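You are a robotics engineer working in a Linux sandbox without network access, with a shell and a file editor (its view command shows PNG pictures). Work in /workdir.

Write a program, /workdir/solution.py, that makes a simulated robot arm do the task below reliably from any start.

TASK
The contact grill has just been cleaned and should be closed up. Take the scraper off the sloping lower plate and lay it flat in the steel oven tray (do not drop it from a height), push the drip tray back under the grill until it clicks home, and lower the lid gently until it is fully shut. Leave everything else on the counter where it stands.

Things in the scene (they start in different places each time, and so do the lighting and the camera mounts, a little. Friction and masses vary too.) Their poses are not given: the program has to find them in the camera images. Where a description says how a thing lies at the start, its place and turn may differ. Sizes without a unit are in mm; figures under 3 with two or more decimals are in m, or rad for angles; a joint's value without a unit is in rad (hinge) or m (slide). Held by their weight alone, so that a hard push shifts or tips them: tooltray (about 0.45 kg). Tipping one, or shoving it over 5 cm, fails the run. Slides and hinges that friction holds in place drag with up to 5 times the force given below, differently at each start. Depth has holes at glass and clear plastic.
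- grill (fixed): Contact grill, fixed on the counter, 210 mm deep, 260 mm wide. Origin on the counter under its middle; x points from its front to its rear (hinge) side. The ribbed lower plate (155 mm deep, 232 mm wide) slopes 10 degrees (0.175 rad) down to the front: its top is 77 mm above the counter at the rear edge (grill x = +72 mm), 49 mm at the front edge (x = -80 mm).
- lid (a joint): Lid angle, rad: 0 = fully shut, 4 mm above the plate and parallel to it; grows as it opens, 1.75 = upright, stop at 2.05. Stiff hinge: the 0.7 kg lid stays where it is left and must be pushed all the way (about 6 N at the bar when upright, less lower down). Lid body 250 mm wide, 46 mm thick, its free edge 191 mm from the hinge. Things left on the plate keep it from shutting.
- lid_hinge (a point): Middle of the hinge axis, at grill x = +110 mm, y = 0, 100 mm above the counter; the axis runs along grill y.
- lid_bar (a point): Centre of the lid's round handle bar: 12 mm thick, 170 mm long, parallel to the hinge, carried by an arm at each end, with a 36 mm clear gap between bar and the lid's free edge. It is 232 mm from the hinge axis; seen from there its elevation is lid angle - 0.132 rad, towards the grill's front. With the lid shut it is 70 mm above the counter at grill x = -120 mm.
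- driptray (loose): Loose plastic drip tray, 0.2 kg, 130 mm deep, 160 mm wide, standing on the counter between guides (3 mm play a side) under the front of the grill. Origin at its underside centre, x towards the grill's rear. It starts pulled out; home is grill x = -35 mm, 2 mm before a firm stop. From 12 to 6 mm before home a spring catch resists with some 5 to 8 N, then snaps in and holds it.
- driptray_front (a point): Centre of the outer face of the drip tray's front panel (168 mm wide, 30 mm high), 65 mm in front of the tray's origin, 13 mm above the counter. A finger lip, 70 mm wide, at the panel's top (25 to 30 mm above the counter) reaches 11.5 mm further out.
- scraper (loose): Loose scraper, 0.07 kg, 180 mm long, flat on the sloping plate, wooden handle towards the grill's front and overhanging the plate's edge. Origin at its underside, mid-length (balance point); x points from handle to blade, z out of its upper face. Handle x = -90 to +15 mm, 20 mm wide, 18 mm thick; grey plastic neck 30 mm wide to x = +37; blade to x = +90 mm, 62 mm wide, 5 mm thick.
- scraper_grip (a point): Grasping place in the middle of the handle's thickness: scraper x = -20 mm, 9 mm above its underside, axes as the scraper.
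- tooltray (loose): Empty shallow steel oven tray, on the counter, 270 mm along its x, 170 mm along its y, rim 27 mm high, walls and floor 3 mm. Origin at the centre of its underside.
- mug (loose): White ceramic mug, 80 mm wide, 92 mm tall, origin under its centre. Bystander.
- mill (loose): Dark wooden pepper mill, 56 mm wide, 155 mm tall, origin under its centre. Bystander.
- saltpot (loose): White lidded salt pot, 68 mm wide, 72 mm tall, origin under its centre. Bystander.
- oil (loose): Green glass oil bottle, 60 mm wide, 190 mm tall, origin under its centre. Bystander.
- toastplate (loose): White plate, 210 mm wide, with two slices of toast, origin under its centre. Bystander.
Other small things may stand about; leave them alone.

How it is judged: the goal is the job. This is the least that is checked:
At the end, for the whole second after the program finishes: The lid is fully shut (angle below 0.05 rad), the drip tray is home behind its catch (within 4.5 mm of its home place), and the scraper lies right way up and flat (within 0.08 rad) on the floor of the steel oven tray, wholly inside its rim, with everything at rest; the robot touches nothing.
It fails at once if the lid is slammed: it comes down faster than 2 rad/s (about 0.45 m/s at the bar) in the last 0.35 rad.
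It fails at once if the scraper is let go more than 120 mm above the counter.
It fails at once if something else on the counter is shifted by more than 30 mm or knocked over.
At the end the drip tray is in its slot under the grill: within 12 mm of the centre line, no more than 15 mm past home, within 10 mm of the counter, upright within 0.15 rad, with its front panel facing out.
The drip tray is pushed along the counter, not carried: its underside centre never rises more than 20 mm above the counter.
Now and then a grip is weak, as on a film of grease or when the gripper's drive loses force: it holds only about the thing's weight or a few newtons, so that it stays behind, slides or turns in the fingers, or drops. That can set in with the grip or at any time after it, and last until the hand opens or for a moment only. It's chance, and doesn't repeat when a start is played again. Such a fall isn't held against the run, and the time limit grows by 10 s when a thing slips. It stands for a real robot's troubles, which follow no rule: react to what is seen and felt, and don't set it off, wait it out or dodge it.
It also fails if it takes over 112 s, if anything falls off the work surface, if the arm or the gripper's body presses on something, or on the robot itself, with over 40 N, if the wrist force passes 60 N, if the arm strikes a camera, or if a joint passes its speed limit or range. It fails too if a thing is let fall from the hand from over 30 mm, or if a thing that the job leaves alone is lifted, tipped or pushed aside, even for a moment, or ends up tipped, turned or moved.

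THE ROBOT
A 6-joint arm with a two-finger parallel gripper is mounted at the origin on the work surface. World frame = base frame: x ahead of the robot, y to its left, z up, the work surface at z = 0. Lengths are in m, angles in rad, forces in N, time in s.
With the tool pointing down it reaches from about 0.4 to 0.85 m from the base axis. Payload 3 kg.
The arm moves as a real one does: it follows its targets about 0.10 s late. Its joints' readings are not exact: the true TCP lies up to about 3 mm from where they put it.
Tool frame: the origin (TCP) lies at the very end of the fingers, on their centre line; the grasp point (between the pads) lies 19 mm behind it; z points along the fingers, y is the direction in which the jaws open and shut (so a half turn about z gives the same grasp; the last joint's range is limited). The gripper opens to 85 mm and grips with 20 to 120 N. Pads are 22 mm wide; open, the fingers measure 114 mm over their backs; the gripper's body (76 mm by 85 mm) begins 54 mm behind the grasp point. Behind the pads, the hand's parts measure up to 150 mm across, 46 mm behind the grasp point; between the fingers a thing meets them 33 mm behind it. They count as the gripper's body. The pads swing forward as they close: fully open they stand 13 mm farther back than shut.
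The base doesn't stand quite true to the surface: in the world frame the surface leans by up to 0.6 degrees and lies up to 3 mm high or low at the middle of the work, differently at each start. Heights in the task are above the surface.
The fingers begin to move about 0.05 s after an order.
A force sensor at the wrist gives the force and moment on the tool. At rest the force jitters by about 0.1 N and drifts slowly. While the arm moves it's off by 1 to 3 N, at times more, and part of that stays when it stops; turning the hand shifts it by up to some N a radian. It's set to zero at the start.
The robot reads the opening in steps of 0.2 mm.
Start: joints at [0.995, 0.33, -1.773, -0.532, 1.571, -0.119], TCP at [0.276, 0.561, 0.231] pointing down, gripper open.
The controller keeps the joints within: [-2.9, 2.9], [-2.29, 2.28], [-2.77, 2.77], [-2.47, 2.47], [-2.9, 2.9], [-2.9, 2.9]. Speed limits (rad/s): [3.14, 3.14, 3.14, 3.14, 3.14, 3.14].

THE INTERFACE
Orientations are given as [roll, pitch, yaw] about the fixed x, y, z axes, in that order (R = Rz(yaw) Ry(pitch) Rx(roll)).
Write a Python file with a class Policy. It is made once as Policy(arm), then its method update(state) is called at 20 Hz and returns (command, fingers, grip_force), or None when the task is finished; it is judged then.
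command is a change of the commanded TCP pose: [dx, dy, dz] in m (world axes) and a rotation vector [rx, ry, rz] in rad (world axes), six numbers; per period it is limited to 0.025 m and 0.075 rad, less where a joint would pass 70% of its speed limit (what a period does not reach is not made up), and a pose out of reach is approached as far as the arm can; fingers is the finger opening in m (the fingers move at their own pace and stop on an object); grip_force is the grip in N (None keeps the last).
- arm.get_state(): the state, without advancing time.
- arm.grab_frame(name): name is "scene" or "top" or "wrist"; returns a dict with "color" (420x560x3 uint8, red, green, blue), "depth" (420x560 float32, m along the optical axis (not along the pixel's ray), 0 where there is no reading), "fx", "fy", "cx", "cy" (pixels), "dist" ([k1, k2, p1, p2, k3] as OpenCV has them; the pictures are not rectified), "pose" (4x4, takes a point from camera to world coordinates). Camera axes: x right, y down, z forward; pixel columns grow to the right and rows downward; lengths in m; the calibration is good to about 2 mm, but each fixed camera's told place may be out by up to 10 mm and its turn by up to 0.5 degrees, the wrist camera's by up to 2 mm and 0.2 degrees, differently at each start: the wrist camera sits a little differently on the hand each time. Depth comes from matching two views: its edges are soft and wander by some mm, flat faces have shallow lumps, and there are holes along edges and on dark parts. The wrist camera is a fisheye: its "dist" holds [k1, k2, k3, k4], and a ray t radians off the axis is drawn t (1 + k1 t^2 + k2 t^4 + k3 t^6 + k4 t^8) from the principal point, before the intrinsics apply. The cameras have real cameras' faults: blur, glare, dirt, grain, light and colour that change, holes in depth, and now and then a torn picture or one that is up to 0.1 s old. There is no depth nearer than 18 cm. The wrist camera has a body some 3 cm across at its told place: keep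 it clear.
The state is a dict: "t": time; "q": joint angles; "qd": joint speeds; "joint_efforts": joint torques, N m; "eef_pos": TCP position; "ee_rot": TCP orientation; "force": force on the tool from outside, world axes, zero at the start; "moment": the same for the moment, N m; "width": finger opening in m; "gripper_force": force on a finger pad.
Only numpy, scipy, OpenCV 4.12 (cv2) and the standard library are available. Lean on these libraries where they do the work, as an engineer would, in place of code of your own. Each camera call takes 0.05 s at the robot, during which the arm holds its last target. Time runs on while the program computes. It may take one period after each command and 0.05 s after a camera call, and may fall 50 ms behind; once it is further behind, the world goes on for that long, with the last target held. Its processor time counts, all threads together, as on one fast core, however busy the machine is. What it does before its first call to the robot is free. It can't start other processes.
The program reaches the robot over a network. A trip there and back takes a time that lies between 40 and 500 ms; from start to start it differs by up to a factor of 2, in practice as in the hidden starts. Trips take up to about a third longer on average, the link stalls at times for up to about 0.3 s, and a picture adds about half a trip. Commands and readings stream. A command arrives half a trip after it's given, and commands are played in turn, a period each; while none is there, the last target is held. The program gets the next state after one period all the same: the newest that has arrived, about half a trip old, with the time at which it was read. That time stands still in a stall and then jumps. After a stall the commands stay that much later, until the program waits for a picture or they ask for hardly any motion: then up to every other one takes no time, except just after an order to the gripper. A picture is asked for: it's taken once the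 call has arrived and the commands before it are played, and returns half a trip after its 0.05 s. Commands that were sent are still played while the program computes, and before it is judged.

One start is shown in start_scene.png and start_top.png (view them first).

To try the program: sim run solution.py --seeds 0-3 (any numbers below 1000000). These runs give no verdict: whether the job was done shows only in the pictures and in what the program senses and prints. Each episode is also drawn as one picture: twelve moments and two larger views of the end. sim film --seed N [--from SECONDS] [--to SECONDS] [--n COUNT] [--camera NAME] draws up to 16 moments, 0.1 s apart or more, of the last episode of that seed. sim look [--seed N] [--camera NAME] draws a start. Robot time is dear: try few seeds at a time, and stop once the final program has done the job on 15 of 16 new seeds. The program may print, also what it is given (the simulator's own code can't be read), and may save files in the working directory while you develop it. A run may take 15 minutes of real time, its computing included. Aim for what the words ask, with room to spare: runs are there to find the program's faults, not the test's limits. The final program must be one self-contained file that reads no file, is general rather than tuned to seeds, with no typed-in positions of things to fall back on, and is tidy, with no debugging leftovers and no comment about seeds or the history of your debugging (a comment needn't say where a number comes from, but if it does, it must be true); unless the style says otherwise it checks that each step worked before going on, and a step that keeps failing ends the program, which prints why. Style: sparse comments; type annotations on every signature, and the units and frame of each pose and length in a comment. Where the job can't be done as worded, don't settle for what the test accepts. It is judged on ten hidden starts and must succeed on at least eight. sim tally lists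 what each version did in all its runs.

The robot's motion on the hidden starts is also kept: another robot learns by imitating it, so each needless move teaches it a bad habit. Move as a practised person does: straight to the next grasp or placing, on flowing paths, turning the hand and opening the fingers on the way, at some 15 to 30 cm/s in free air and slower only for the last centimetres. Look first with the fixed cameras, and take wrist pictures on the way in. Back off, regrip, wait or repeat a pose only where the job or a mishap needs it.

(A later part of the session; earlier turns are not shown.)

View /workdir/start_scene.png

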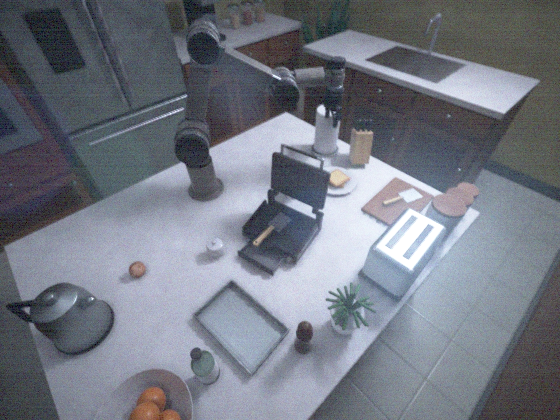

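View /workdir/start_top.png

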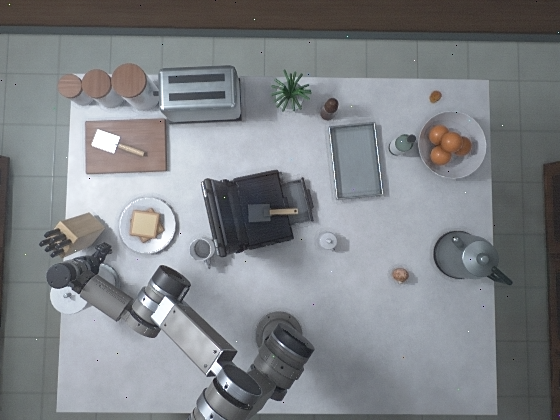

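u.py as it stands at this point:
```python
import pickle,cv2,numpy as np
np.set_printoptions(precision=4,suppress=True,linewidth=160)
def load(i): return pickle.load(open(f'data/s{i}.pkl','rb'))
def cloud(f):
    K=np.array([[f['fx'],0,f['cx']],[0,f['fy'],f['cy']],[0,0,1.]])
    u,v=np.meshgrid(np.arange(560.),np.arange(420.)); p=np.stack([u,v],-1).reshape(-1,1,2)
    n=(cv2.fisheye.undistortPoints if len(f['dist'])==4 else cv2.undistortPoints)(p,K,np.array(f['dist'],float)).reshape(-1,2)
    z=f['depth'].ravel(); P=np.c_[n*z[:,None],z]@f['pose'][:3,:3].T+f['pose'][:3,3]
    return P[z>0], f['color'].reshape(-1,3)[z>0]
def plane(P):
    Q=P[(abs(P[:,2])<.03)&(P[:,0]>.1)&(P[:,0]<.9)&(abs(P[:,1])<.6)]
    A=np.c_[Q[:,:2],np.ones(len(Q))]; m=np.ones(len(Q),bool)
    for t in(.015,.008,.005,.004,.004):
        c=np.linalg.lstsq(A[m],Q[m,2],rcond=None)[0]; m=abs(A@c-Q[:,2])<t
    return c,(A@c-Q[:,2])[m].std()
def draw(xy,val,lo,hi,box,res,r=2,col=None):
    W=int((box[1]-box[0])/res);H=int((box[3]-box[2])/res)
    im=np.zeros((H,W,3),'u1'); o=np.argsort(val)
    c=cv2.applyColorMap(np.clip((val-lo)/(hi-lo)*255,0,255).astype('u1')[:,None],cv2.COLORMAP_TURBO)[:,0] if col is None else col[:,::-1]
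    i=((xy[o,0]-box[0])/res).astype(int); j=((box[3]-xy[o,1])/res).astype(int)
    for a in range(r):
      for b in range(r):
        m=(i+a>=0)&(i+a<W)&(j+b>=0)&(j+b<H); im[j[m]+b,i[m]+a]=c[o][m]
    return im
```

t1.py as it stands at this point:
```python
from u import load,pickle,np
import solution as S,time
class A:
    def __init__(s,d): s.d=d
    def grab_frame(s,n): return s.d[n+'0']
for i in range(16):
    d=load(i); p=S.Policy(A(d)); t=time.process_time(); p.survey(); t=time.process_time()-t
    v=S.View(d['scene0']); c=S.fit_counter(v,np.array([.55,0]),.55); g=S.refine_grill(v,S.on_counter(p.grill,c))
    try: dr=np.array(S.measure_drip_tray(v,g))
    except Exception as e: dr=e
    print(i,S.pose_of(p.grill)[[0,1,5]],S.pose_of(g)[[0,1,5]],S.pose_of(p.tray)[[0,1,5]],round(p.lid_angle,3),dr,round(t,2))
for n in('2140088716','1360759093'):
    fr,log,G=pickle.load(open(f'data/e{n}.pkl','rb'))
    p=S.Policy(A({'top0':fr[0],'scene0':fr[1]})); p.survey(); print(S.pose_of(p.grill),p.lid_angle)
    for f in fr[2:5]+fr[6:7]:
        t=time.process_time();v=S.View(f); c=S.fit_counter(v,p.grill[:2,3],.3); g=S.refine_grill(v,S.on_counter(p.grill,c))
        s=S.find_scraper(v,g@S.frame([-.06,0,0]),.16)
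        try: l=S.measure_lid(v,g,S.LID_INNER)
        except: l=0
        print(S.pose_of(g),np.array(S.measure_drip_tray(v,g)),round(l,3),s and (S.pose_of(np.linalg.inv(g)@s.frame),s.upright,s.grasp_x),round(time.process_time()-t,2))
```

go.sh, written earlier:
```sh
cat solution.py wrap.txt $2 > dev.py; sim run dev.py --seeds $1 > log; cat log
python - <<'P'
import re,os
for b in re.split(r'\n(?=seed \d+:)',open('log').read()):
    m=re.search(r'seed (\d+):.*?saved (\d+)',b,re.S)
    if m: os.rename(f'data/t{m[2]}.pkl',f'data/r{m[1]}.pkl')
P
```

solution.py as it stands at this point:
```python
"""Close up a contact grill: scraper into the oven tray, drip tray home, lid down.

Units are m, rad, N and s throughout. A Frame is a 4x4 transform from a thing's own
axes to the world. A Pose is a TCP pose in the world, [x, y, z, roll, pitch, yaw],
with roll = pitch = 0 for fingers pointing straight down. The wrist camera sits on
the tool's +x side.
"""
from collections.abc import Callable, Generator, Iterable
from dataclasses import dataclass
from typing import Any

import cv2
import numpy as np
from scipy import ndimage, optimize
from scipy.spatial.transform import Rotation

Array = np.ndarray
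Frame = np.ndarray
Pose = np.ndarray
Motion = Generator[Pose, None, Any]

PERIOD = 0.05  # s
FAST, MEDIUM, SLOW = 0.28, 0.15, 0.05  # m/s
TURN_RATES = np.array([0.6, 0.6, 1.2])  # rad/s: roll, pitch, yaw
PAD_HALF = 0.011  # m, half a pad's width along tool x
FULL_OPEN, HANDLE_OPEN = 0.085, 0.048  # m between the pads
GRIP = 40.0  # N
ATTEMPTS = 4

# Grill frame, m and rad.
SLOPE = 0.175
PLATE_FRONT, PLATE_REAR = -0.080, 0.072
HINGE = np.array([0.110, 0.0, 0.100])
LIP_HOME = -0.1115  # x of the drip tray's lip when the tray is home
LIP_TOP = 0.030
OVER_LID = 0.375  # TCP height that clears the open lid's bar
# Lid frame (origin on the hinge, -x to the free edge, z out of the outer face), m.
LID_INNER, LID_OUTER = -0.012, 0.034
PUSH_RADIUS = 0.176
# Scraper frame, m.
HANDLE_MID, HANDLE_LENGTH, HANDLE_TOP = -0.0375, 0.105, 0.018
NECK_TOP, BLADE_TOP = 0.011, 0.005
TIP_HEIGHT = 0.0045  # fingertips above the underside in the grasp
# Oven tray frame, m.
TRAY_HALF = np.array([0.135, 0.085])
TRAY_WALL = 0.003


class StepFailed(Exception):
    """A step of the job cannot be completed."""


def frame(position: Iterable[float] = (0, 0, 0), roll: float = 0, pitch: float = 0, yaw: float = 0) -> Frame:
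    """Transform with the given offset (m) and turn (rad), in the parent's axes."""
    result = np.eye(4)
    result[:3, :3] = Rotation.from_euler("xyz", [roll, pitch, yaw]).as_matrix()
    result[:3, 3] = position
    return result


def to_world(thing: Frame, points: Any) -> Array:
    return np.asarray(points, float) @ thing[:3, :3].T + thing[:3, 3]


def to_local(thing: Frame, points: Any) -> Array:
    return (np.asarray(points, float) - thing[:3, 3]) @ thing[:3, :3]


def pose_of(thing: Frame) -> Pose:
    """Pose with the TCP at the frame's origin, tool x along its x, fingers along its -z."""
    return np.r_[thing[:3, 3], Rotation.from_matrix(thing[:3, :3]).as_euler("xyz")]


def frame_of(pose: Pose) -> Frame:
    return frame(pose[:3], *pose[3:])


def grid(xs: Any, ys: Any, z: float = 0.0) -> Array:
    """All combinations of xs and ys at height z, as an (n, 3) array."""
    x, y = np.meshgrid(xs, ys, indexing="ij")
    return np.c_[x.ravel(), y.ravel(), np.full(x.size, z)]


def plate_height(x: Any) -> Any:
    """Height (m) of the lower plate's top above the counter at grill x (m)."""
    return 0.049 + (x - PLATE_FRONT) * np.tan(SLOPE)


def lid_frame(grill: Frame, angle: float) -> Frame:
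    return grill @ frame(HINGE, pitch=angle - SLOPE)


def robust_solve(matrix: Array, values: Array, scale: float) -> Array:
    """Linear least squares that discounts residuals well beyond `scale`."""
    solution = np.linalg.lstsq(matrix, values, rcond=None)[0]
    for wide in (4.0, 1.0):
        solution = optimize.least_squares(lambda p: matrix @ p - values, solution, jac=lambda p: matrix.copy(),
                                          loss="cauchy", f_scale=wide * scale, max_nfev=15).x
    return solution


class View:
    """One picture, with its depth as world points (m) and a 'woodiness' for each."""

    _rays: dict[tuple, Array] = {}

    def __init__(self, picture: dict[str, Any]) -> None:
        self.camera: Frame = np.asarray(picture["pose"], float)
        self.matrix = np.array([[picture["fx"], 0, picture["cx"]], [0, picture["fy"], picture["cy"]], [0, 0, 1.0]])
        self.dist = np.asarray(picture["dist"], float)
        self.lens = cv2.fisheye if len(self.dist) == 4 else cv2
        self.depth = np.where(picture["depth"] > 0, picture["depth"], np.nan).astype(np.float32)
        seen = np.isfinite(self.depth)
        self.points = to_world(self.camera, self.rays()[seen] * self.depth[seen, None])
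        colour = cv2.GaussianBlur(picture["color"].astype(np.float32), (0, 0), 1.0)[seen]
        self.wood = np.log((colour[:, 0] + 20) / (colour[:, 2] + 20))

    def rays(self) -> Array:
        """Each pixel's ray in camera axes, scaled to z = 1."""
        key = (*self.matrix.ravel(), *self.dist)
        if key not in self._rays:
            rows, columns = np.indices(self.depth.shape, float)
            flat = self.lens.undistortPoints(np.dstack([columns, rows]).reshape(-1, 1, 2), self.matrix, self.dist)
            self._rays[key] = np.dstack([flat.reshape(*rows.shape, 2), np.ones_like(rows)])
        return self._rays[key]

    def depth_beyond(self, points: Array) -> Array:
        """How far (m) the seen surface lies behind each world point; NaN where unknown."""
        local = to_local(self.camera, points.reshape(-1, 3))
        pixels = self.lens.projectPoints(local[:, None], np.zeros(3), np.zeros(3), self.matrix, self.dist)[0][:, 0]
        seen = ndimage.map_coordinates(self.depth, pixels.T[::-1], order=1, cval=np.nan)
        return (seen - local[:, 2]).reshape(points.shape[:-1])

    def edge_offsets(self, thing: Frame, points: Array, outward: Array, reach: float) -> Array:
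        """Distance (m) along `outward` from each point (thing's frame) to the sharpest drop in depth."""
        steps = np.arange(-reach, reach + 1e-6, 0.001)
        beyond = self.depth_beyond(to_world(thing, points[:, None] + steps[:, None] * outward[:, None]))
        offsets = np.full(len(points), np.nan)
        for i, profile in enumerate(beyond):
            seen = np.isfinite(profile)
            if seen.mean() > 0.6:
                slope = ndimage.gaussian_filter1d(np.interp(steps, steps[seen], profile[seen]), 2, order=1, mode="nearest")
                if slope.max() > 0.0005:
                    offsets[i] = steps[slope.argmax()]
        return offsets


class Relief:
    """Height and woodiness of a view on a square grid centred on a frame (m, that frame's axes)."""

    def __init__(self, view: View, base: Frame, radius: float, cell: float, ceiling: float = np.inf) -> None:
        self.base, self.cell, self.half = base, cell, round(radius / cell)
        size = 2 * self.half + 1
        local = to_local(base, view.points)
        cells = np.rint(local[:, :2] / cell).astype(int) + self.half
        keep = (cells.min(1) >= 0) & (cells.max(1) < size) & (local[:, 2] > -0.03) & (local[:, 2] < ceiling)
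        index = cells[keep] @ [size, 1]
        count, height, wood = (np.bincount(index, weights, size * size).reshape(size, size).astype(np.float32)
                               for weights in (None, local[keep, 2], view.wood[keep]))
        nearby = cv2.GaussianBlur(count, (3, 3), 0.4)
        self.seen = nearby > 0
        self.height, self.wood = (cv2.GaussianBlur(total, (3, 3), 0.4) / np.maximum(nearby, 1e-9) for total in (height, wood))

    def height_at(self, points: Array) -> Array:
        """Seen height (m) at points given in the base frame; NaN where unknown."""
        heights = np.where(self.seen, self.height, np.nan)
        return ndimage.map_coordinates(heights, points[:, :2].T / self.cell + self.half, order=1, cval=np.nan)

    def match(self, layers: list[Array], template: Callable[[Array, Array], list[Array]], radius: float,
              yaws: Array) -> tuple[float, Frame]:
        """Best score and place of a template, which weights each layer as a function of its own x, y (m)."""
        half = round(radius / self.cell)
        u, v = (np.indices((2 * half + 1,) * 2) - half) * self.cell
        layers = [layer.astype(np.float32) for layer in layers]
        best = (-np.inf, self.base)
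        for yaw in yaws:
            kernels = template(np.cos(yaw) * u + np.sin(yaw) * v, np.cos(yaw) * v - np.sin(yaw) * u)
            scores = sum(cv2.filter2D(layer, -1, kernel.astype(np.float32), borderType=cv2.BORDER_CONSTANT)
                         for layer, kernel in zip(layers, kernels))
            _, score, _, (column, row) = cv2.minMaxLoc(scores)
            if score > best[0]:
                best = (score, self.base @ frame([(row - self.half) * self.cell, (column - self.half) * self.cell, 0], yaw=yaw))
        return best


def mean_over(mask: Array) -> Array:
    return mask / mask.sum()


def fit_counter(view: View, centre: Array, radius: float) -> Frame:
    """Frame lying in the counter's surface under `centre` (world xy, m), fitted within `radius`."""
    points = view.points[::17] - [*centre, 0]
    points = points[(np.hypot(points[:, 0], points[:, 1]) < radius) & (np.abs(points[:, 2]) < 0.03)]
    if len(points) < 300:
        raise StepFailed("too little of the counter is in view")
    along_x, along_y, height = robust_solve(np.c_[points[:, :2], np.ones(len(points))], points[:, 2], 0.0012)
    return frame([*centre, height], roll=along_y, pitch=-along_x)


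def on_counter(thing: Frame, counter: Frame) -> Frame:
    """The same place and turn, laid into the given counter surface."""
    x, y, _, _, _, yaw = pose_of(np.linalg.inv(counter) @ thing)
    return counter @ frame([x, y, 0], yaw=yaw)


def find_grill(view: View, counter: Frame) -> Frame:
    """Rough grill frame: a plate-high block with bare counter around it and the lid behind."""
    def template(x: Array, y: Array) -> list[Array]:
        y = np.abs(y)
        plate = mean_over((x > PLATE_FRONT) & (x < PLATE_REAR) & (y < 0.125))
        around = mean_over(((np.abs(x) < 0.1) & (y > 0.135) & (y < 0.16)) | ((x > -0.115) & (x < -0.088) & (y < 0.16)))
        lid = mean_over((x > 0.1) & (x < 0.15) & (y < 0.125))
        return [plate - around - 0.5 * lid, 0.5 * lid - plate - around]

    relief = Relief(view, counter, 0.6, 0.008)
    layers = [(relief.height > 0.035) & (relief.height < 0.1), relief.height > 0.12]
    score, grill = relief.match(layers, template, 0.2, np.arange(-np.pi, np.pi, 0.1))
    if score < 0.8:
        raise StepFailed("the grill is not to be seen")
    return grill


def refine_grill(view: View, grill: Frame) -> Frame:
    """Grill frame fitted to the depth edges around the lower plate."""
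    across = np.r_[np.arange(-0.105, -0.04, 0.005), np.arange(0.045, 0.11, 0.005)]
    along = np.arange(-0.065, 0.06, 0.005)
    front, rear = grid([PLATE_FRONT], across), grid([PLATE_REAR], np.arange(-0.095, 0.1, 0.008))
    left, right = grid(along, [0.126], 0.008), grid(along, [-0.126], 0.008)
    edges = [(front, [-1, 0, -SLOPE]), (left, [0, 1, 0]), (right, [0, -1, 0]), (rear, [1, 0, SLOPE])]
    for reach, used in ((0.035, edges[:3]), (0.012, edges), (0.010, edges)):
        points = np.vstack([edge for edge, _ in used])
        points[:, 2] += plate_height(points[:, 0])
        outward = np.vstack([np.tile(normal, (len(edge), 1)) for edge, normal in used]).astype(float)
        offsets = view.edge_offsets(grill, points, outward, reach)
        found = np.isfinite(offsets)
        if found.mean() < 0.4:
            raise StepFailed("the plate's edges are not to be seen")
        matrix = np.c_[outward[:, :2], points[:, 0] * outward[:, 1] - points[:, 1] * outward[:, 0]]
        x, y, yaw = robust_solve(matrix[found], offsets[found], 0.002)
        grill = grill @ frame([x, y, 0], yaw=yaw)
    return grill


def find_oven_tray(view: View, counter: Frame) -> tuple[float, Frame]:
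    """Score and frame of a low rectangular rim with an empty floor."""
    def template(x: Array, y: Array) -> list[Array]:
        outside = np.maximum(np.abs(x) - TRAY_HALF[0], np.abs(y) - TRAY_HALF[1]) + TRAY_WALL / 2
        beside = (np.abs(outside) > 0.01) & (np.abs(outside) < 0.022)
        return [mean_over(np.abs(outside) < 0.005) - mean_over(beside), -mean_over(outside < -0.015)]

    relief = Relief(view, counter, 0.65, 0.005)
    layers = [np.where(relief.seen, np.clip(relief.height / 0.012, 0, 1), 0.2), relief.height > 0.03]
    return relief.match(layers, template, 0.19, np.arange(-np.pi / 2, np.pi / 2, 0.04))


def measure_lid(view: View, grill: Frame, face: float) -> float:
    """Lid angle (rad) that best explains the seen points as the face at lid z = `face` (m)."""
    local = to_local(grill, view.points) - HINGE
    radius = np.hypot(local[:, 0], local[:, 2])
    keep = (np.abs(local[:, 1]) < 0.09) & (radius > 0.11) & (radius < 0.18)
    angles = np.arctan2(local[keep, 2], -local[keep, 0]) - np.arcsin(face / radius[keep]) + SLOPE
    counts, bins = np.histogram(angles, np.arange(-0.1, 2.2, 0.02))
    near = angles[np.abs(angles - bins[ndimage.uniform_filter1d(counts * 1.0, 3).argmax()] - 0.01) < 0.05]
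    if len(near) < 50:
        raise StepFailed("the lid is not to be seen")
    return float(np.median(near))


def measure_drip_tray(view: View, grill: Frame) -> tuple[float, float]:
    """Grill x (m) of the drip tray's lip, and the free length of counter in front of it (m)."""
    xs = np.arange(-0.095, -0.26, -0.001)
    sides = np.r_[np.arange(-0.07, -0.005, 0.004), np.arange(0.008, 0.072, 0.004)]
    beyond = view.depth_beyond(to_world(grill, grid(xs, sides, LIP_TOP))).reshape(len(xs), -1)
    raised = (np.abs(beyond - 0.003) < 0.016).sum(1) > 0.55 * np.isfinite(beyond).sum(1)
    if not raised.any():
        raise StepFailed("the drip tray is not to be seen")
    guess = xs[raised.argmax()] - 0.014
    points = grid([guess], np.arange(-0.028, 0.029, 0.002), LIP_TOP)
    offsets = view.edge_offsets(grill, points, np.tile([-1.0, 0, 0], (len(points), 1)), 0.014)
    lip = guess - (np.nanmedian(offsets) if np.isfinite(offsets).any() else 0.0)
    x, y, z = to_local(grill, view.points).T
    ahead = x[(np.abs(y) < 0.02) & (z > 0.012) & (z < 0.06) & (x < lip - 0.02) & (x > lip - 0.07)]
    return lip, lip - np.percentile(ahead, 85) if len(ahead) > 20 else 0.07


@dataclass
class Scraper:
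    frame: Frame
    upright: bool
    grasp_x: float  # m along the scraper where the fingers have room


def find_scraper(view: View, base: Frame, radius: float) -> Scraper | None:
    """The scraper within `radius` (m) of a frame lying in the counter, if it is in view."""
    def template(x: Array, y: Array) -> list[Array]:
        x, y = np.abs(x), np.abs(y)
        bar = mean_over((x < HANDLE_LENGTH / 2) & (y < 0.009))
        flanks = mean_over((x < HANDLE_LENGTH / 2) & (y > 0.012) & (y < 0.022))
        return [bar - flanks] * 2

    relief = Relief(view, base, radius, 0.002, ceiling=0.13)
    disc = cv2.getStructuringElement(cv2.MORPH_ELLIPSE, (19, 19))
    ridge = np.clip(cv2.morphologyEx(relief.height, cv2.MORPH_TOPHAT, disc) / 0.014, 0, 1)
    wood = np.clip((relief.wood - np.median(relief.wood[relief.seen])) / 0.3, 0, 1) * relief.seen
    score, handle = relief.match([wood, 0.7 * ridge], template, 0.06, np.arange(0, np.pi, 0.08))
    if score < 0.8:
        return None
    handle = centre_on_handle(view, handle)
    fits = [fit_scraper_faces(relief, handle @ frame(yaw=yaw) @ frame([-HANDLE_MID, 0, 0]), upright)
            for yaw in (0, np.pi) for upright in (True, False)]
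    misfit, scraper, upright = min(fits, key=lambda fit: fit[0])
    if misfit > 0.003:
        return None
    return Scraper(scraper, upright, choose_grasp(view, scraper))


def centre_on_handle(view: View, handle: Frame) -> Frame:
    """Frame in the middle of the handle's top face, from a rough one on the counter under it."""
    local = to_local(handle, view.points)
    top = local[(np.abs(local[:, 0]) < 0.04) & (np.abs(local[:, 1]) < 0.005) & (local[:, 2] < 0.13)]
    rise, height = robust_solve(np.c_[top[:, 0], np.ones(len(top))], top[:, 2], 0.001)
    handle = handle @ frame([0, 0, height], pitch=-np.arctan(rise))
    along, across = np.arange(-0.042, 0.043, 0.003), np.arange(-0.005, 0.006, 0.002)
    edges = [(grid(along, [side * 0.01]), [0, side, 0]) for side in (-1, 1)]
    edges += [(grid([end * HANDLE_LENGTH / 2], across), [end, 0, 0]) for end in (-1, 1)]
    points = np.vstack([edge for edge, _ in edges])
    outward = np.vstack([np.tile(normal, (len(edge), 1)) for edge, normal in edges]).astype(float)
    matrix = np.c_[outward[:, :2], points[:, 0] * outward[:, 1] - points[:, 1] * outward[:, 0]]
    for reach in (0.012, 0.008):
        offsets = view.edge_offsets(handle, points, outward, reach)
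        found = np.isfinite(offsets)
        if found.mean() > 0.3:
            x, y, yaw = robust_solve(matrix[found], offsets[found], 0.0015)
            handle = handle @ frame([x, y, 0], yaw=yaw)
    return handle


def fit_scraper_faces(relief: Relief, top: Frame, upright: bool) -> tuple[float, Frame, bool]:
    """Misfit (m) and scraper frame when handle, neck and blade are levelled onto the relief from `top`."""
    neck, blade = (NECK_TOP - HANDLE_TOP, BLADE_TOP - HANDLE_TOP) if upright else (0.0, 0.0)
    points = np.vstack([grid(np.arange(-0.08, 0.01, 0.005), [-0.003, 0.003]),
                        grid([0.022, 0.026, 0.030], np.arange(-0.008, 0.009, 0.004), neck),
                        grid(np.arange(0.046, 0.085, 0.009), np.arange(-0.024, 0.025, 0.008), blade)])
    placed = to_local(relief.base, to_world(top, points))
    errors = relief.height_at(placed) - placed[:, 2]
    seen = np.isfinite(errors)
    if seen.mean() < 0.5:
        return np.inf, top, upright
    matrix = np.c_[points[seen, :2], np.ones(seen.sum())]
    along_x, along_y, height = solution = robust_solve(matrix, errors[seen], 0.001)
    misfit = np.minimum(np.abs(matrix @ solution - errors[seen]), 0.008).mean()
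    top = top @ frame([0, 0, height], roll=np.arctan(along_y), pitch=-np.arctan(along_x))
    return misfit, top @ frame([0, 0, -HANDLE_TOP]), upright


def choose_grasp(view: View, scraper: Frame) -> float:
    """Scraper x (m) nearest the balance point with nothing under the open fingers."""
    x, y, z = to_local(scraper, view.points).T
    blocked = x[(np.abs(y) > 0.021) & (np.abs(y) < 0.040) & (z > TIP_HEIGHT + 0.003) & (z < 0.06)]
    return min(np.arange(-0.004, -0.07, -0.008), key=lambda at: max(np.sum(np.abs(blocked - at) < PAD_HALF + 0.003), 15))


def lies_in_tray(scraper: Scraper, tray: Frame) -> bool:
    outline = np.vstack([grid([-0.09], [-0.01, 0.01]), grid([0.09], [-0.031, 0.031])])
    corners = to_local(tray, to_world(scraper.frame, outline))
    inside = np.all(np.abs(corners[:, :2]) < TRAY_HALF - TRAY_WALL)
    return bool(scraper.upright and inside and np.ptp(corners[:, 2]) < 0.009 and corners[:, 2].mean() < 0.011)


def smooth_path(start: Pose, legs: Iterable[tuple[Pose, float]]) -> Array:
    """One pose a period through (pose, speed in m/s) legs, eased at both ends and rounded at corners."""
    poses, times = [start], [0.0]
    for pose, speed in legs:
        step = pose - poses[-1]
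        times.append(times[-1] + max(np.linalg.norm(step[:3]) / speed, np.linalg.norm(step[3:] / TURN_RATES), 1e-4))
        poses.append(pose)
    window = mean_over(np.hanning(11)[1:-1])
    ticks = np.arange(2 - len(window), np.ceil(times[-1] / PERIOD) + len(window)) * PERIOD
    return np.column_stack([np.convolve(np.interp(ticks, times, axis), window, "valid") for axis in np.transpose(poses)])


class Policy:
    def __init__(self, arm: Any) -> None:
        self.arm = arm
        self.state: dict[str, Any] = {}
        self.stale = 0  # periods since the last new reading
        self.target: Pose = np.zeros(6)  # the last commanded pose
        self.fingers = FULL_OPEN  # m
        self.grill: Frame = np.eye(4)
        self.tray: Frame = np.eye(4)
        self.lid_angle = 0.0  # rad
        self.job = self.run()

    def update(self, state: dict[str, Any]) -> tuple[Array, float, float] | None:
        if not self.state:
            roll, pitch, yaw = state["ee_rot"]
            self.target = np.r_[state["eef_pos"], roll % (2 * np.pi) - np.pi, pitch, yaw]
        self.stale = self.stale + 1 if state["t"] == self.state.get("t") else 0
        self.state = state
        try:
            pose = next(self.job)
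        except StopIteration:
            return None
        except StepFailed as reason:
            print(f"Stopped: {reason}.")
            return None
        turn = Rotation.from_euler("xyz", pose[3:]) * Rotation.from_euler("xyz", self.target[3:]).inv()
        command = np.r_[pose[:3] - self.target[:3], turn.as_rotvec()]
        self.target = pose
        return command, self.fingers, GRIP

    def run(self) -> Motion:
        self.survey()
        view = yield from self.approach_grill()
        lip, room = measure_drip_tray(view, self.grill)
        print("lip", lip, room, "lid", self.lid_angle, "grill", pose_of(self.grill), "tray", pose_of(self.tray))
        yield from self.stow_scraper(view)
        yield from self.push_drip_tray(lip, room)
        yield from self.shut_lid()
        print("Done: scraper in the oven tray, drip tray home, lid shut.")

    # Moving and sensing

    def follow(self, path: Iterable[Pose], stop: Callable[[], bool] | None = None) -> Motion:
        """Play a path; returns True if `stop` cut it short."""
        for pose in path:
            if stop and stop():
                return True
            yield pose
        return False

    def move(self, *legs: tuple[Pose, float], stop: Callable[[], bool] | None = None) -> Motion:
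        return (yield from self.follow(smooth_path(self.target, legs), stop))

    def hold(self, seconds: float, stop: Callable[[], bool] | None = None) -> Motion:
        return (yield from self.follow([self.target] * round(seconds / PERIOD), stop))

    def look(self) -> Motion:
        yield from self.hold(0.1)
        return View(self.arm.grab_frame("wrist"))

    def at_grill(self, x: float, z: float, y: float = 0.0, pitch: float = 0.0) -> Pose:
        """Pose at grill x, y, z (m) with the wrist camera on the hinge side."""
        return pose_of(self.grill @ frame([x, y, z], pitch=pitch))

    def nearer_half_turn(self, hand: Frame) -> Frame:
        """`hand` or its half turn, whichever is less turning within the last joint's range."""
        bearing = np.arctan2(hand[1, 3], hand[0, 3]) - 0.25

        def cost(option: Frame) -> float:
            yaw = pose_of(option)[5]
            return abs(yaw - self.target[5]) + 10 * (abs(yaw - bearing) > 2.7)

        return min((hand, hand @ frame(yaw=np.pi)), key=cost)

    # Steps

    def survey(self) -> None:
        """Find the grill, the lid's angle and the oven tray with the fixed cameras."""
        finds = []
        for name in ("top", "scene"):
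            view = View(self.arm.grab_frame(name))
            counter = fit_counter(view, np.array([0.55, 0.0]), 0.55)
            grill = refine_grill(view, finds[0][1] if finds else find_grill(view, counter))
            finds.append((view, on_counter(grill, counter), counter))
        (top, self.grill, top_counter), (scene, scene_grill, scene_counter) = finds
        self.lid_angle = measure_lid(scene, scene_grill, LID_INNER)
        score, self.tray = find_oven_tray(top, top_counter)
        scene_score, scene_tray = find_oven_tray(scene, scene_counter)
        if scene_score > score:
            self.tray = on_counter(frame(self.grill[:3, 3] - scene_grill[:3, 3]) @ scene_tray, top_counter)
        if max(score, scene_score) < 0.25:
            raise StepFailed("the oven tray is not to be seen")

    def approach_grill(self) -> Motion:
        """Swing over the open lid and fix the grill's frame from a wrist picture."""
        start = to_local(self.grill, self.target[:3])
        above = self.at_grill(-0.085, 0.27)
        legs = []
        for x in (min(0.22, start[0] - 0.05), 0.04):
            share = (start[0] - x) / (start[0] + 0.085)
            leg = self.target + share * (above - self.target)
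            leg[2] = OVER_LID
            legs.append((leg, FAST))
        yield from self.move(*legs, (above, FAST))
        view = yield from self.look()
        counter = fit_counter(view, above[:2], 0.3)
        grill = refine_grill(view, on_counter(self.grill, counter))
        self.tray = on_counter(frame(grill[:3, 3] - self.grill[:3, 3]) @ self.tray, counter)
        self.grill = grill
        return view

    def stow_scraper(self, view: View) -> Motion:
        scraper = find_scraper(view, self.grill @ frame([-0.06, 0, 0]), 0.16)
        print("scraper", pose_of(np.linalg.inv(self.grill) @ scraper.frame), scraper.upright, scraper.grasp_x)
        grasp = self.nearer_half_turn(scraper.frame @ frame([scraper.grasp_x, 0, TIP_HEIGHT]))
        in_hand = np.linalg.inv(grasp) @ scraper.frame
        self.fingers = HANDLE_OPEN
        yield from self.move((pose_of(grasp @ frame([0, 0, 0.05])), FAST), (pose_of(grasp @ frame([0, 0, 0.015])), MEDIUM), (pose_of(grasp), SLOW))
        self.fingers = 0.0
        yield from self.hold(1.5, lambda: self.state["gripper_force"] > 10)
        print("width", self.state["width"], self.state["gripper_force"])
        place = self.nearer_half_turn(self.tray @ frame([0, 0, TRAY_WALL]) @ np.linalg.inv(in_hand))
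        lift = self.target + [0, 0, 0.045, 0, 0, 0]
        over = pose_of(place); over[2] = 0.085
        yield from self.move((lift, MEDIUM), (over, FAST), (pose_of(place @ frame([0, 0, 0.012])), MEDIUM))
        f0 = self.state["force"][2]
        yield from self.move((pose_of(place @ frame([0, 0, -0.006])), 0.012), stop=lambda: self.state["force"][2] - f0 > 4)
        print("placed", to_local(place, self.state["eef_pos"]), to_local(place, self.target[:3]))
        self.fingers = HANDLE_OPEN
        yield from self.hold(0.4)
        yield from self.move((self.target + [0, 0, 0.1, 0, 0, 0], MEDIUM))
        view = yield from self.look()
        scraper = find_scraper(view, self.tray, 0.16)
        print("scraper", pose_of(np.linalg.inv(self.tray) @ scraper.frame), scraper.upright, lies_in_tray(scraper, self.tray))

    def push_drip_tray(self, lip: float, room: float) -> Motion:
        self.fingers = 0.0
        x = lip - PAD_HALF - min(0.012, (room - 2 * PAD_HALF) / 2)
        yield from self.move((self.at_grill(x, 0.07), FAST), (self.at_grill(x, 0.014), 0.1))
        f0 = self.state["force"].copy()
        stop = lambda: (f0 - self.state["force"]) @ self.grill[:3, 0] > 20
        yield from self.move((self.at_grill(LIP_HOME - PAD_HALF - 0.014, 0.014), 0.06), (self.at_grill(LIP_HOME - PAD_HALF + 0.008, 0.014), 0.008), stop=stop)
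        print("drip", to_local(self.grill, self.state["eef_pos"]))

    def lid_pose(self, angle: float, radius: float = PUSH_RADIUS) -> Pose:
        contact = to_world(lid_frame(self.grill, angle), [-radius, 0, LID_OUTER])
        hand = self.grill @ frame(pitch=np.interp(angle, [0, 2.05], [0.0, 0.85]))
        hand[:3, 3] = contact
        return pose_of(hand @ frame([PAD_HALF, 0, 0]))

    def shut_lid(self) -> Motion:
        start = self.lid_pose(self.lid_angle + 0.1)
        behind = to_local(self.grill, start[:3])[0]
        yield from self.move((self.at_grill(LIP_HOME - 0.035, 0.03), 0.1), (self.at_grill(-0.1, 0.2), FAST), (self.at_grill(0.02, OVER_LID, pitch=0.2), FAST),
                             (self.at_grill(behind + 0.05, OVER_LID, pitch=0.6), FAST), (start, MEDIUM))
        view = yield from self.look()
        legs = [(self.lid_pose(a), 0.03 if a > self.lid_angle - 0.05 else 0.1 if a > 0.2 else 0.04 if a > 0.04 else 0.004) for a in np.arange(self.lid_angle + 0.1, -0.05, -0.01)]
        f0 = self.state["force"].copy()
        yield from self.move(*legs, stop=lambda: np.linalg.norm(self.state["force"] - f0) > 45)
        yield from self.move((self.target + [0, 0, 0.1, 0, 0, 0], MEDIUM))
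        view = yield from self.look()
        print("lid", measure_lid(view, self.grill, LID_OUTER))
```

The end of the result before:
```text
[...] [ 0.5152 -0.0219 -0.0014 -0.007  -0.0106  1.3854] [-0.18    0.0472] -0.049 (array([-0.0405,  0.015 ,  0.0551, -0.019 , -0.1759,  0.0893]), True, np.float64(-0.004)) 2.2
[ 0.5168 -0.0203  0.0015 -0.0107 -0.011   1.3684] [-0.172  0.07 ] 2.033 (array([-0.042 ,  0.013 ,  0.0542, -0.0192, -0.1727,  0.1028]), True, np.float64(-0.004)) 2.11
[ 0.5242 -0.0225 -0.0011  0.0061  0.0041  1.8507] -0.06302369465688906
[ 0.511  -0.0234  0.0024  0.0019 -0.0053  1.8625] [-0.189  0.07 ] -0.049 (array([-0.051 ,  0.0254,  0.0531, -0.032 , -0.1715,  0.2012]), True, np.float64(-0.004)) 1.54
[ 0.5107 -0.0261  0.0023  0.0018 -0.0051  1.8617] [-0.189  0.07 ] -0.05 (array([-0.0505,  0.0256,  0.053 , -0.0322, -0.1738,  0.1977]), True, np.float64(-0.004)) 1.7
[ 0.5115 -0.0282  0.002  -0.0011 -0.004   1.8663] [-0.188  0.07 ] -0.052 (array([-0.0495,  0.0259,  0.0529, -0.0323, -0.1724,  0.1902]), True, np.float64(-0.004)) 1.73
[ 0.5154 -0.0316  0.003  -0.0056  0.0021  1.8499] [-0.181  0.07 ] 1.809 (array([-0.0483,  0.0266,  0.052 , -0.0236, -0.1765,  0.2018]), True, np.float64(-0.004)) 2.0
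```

```bash
cd /workdir; cat > t2.py <<'E'
from u import *
import solution as S,time,cProfile,pstats
class A:
    def __init__(s,d): s.d=d
    def grab_frame(s,n): return s.d[n+'0']
rows=[]
for n in('2140088716','1360759093'):
    fr,log,G=pickle.load(open(f'data/e{n}.pkl','rb'))
    p=S.Policy(A({'top0':fr[0],'scene0':fr[1]})); p.survey()
    r=[];c0=None
    for f in fr[2:5]:
        v=S.View(f); c=S.fit_counter(v,p.grill[:2,3],.3); g=S.refine_grill(v,S.on_counter(p.grill,c))
        if c0 is None:c0=c
        P=S.to_world(v.camera,v.rays()*v.depth[...,None]); L=S.to_local(g,P); h=S.to_local(c0,P)[...,2]
        h=np.where(h>.035,L[...,2]-S.plate_height(L[...,0]),h)
        r.append(cv2.applyColorMap(np.nan_to_num(np.clip(h/.01+.5,0,1)*255).astype('u1'),cv2.COLORMAP_TURBO))
        im=f['color'][...,::-1].copy()
        pts=np.vstack([S.grid([-.08,.072],np.arange(-.116,.117,.0116)),S.grid(np.arange(-.08,.073,.01),[-.126,.126],.008)]); pts[:,2]+=S.plate_height(pts[:,0])
        uv=cv2.fisheye.projectPoints(S.to_local(v.camera,S.to_world(g,pts))[:,None],np.zeros(3),np.zeros(3),v.matrix,v.dist)[0][:,0]
        im=(255*(im/255.)**.6).astype('u1')
        for q in np.rint(uv).astype(int): cv2.circle(im,tuple(q.tolist()),0,(0,0,255),-1)
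        r.append(im)
    rows+=[np.hstack(r[::2]),np.hstack(r[1::2])]
cv2.imwrite('o.png',np.vstack(rows))
pr=cProfile.Profile(); pr.enable(); p.survey(); v=S.View(f); c=S.fit_counter(v,p.grill[:2,3],.3); g=S.refine_grill(v,S.on_counter(p.grill,c));S.find_scraper(v,g@S.frame([-.06,0,0]),.16); pr.disable(); pstats.Stats(pr).sort_stats('tottime').print_stats(10)
E
OPENBLAS_NUM_THREADS=1 python t2.py
```

View /workdir/o.png

```text
         132635 function calls in 5.142 seconds

   Ordered by: internal time
   List reduced from 302 to 10 due to restriction <10>

   ncalls  tottime  percall  cumtime  percall filename:lineno(function)
      522    3.609    0.007    3.609    0.007 {filter2D}
     5524    0.161    0.000    0.161    0.000 {method 'reduce' of 'numpy.ufunc' objects}
      261    0.124    0.000    3.779    0.014 {built-in method builtins.sum}
        3    0.118    0.039    0.184    0.061 /workdir/solution.py:107(__init__)
        4    0.098    0.024    0.260    0.065 /workdir/solution.py:151(__init__)
        4    0.081    0.020    4.013    1.003 /workdir/solution.py:169(match)
       22    0.080    0.004    0.080    0.004 /workdir/solution.py:65(to_local)
       18    0.047    0.003    0.047    0.003 /workdir/solution.py:61(to_world)
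      158    0.040    0.000    0.082    0.001 /workdir/solution.py:246(template)
```

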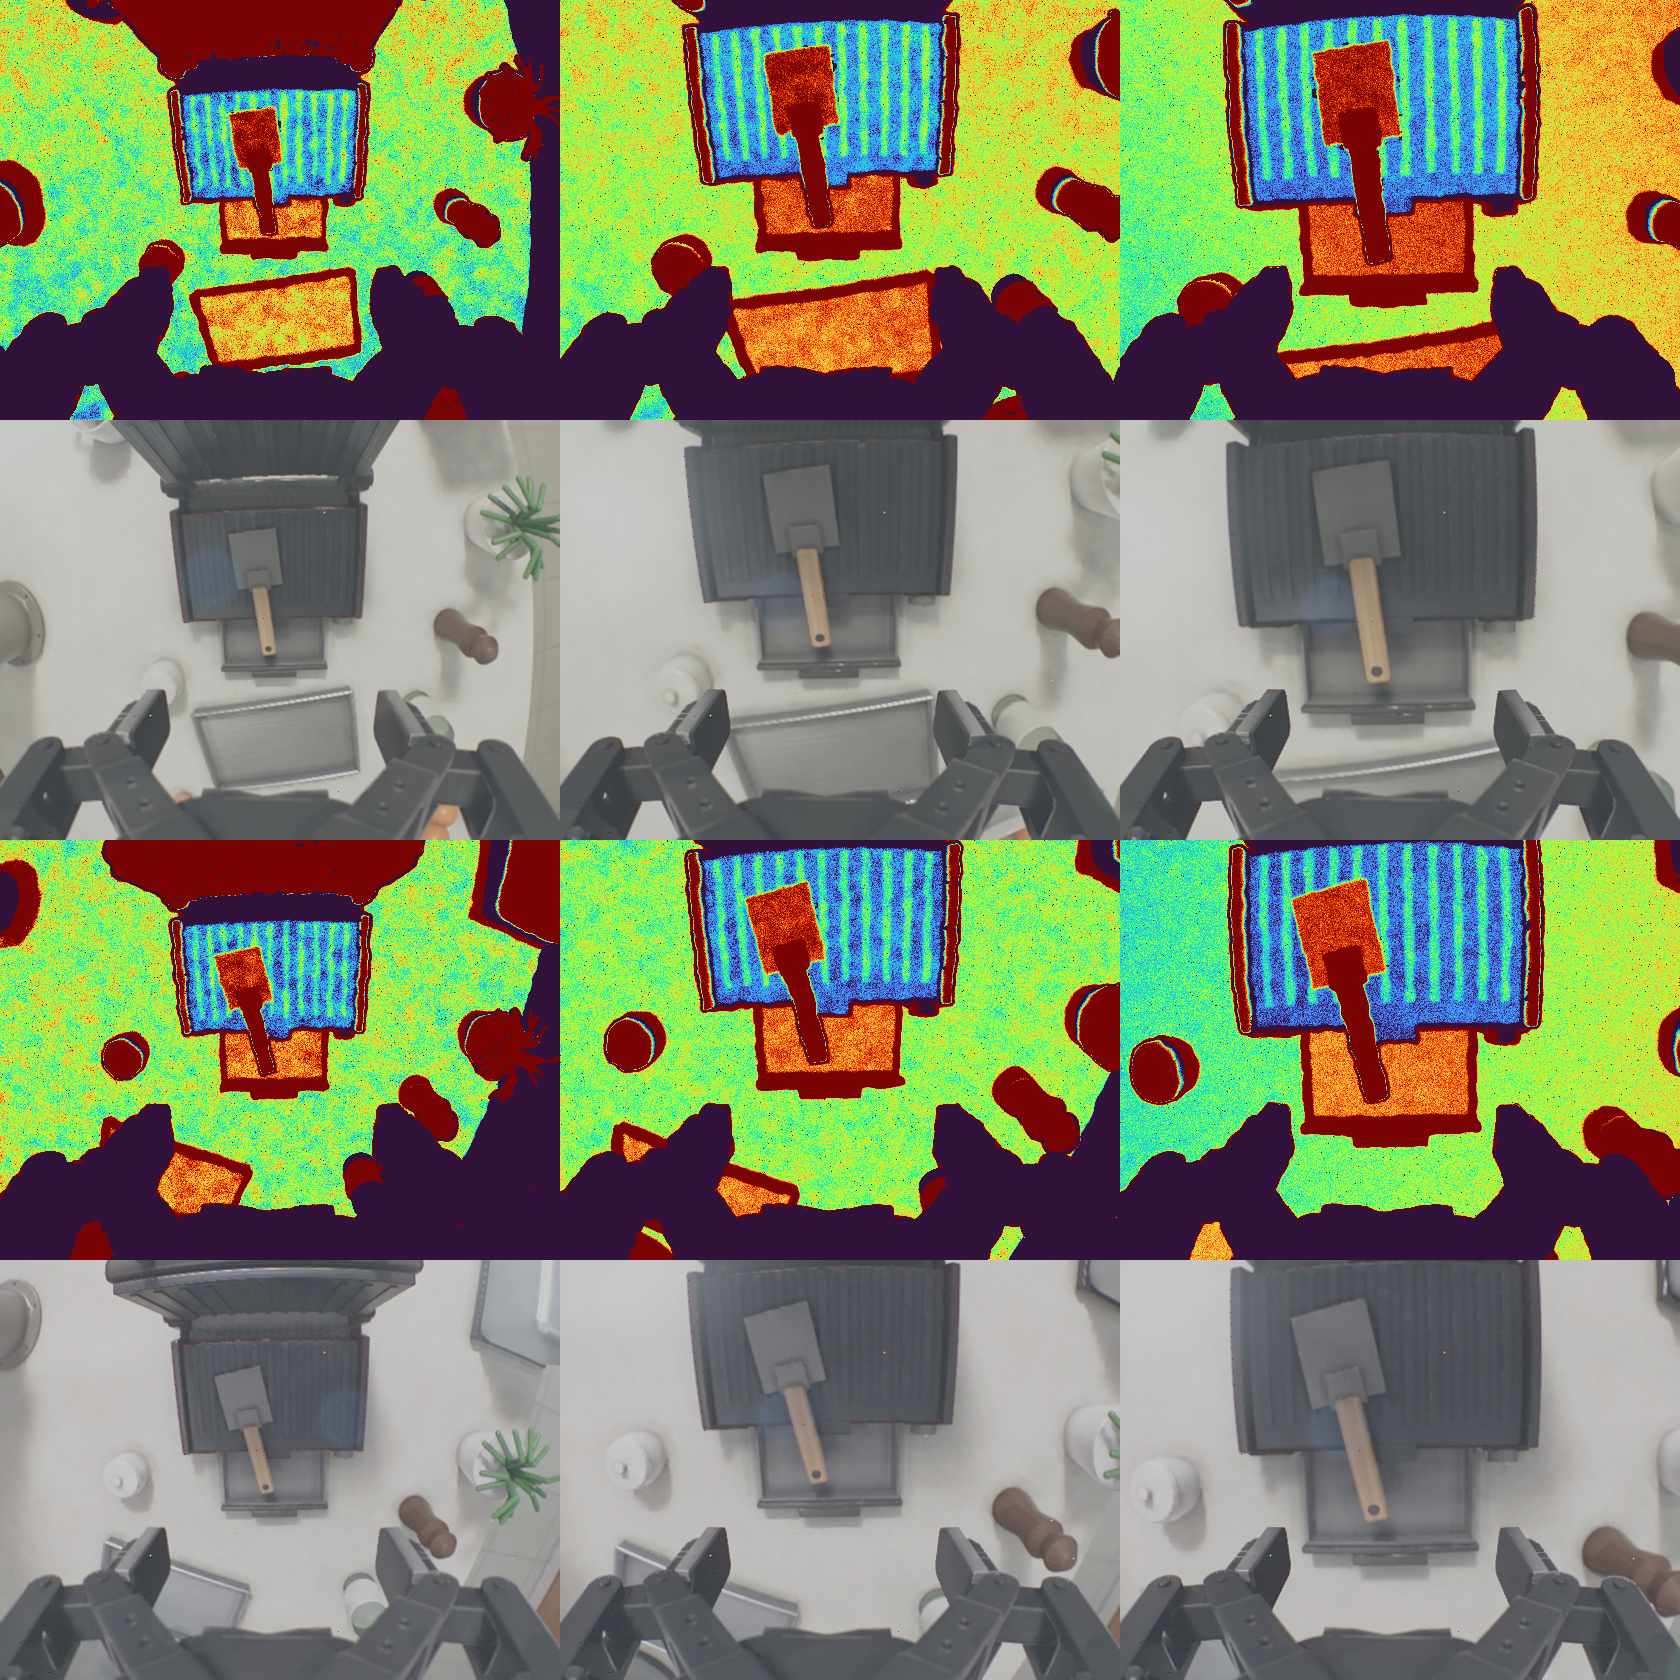

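```bash
cd /workdir; python - <<'E'
import re
s=open('solution.py').read()
s=s.replace("from scipy import ndimage, optimize","from scipy import fft, ndimage, optimize")
a=s.index("        layers = [layer.astype(np.float32)"); b=s.index("        return best\n")
s=s[:a]+'''        size = len(self.height)
        padded = (fft.next_fast_len(size + half, real=True),) * 2
        spectra = fft.rfft2(np.array(layers, np.float32), padded)
        best = (-np.inf, self.base)
        for yaw in yaws:
            kernels = np.array(template(np.cos(yaw) * u + np.sin(yaw) * v, np.cos(yaw) * v - np.sin(yaw) * u), np.float32)
            scores = fft.irfft2((spectra * fft.rfft2(kernels[:, ::-1, ::-1], padded)).sum(0), padded)
            _, score, _, (column, row) = cv2.minMaxLoc(scores[half:half + size, half:half + size])
            if score > best[0]:
                best = (score, self.base @ frame([*(np.array([row, column]) - self.half) * self.cell, 0], yaw=yaw))
'''+s[b:]
a=s.index("def measure_lid"); b=s.index("def measure_drip_tray")
s=s[:a]+'''def measure_open_lid(view: View, grill: Frame) -> float:
    """Lid angle (rad) from the lean of its inner face, seen from the front."""
    x, y, z = (to_local(grill, view.points) - HINGE).T
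    face = (x > -0.1) & (x < 0.07) & (np.abs(y) < 0.09) & (z > 0.055) & (z < 0.165)
    if face.sum() < 100:
        raise StepFailed("the open lid is not to be seen")
    lean = robust_solve(np.c_[z[face], y[face], np.ones(face.sum())], x[face], 0.003)[0]
    return float(np.clip(np.pi / 2 + SLOPE + np.arctan(lean), 0, LID_STOP))


def measure_lowered_lid(view: View, grill: Frame) -> float:
    """Lid angle (rad) from the height of its outer face, seen from above."""
    x, y, z = (to_local(grill, view.points) - HINGE).T
    radius = np.hypot(x, z)
    face = (np.abs(y) < 0.09) & (radius > 0.12) & (radius < 0.18) & (z > -0.03)
    if face.sum() < 100:
        raise StepFailed("the lowered lid is not to be seen")
    return float(np.median(np.arctan2(z[face], -x[face]) - np.arcsin(LID_OUTER / radius[face]) + SLOPE))


'''+s[b:]
s=s.replace("LID_INNER, LID_OUTER = -0.012, 0.034","LID_OUTER = 0.034").replace("LIP_TOP = 0.030\n","LIP_TOP = 0.030\nLID_STOP = 2.05\n")
a=s.index("        finds = []"); b=s.index("    def approach_grill")
s=s[:a]+'''        top, scene = (View(self.arm.grab_frame(name)) for name in ("top", "scene"))
        top_counter, scene_counter = (fit_counter(view, WORK_CENTRE, 0.55) for view in (top, scene))
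        self.grill = find_grill(top, top_counter)
        self.lid_angle = measure_open_lid(scene, on_counter(self.grill, scene_counter))
        self.tray = find_oven_tray(scene, scene_counter)

'''+s[b:]
s=s.replace("ATTEMPTS = 4\n","ATTEMPTS = 4\nWORK_CENTRE = np.array([0.55, 0.0])  # m, world xy: middle of the arm's reach\n")
s=s.replace('''-> tuple[float, Frame]:
    """Score and frame of a low''','''-> Frame:
    """Frame of a low''')
s=s.replace('''    return relief.match(layers, template, 0.19, np.arange(-np.pi / 2, np.pi / 2, 0.04))
''','''    score, tray = relief.match(layers, template, 0.19, np.arange(-np.pi / 2, np.pi / 2, 0.05))
    if score < 0.3:
        raise StepFailed("the oven tray is not to be seen")
    return tray
''')
s=s.replace("        self.tray = on_counter(frame(grill[:3, 3] - self.grill[:3, 3]) @ self.tray, counter)\n","        self.tray = on_counter(self.tray, counter)\n")
s=s.replace("measure_lid(view, self.grill, LID_OUTER)","measure_lowered_lid(view, self.grill)")
open('solution.py','w').write(s)
E
cat > t1.py <<'E'
from u import load,pickle,np
import solution as S,time
class A:
    def __init__(s,d): s.d=d
    def grab_frame(s,n): return s.d[n+'0']
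m=S.Relief.match; sc=[]
def mm(*a): r=m(*a); sc.append(r[0]); return r
S.Relief.match=mm
for i in range(16):
    sc.clear(); d=load(i); p=S.Policy(A(d)); t=time.process_time(); p.survey(); t=time.process_time()-t
    print(i,S.pose_of(p.grill)[[0,1,5]],S.pose_of(p.tray)[[0,1,5]],round(p.lid_angle,3),np.array(sc),round(t,2))
E
OPENBLAS_NUM_THREADS=1 python t1.py; bash go.sh 2,9
```

```text
0 [ 0.638  -0.008   1.2584] [ 0.405  -0.28   -0.2208] 1.953 [1.3534 0.6661] 0.73
1 [0.446  0.12   1.9583] [ 0.41   -0.34    0.0792] 1.701 [1.4369 0.6518] 0.5
2 [ 0.526  -0.008   1.3585] [ 0.445  -0.325  -0.0708] 1.993 [1.3112 0.6774] 0.48
3 [ 0.494  -0.048   1.6584] [ 0.535  -0.36   -0.2208] 1.766 [1.4123 0.6928] 0.47
4 [ 0.614  -0.04    1.3584] [ 0.505  -0.405   0.0792] 1.994 [1.3446 0.7218] 0.69
5 [0.55   0.088  1.4584] [ 0.395  -0.24    0.0292] 1.769 [1.4022 0.7093] 0.57
6 [0.462  0.112  1.5584] [ 0.375  -0.28    0.0792] 1.654 [1.4165 0.6981] 0.67
7 [0.438  0.112  1.4585] [ 0.42   -0.365  -0.1208] 1.989 [1.3297 0.7074] 0.76
8 [0.502  0.04   1.8584] [ 0.53   -0.33    0.1292] 1.73 [1.4432 0.6568] 0.61
9 [ 0.526  -0.024   1.8584] [ 0.405  -0.435  -0.0708] 1.761 [1.4234 0.7097] 0.56
10 [0.542  0.064  1.3583] [ 0.595  -0.245  -0.1208] 1.701 [1.4176 0.6909] 0.59
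11 [0.534  0.032  1.3584] [ 0.585  -0.315   0.1792] 1.876 [1.3235 0.689 ] 0.79
12 [0.534  0.16   1.3584] [ 0.56   -0.265   0.0792] 1.849 [1.4046 0.6907] 0.78
13 [0.59   0.16   1.4584] [ 0.495  -0.225  -0.1208] 1.847 [1.4151 0.6487] 0.56
14 [0.598  0.104  1.8584] [ 0.455  -0.415  -0.0208] 1.754 [1.4071 0.6873] 0.65
15 [0.558  0.056  1.3584] [ 0.47   -0.255  -0.0708] 1.773 [1.4081 0.6537] 0.59
seed 2: stopped at 30.64 s: the force at the wrist passed 60 N (30.64 s, 0.2 s of it while the program computed)
  peaks (forces smoothed over 0.04 s; joint_speed as a share of its limit): {'wrist_N': 60.3, 'joint_speed': 0.37}
  printed:
    lip -0.18000000000000005 0.04902271875213529 lid 1.9927724617002243 grill [ 0.5122 -0.02   -0.0017 -0.004  -0.0071  1.3901] tray [ 0.445  -0.325  -0.0039  0.0066 -0.0048 -0.0708]
    scraper [-0.0404  0.0123  0.0552 -0.0093 -0.1798  0.0848] True -0.004
    width 0.018816 41.18347406387329
    placed [0.0002 0.0001 0.0007] [-0.     -0.     -0.0036]
    scraper [ 0.0012 -0.0008  0.003   0.0033 -0.0005  0.0023] True True
    drip [-0.1159 -0.0003  0.0147]
seed 9: stopped at 31.39 s: the force at the wrist passed 60 N (31.39 s, 0.13 s of it while the program computed)
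  peaks (forces smoothed over 0.04 s; joint_speed as a share of its limit): {'wrist_N': 60.23, 'joint_speed': 0.29}
  printed:
    lip -0.18900000000000006 0.07 lid 1.7607949409858807 grill [ 0.5107 -0.0259  0.0023  0.002  -0.0056  1.866 ] tray [ 0.405  -0.435   0.0007  0.0045  0.0039 -0.0708]
    scraper [-0.0502  0.0256  0.053  -0.0368 -0.1741  0.1935] True -0.004
    width 0.018816 41.41937685079938
    placed [ 0.0005 -0.0002  0.0032] [-0.     -0.     -0.0012]
    scraper [ 0.0036 -0.0023  0.0054 -0.0033 -0.0054  0.0005] True True
    drip [-0.116  -0.0006  0.0153]
seed 2 drawn, picture: /workdir/pics/film_20_2.png
seed 9 drawn, picture: /workdir/pics/film_20_9.png
2 run
```

View /workdir/pics/film_20_2.png

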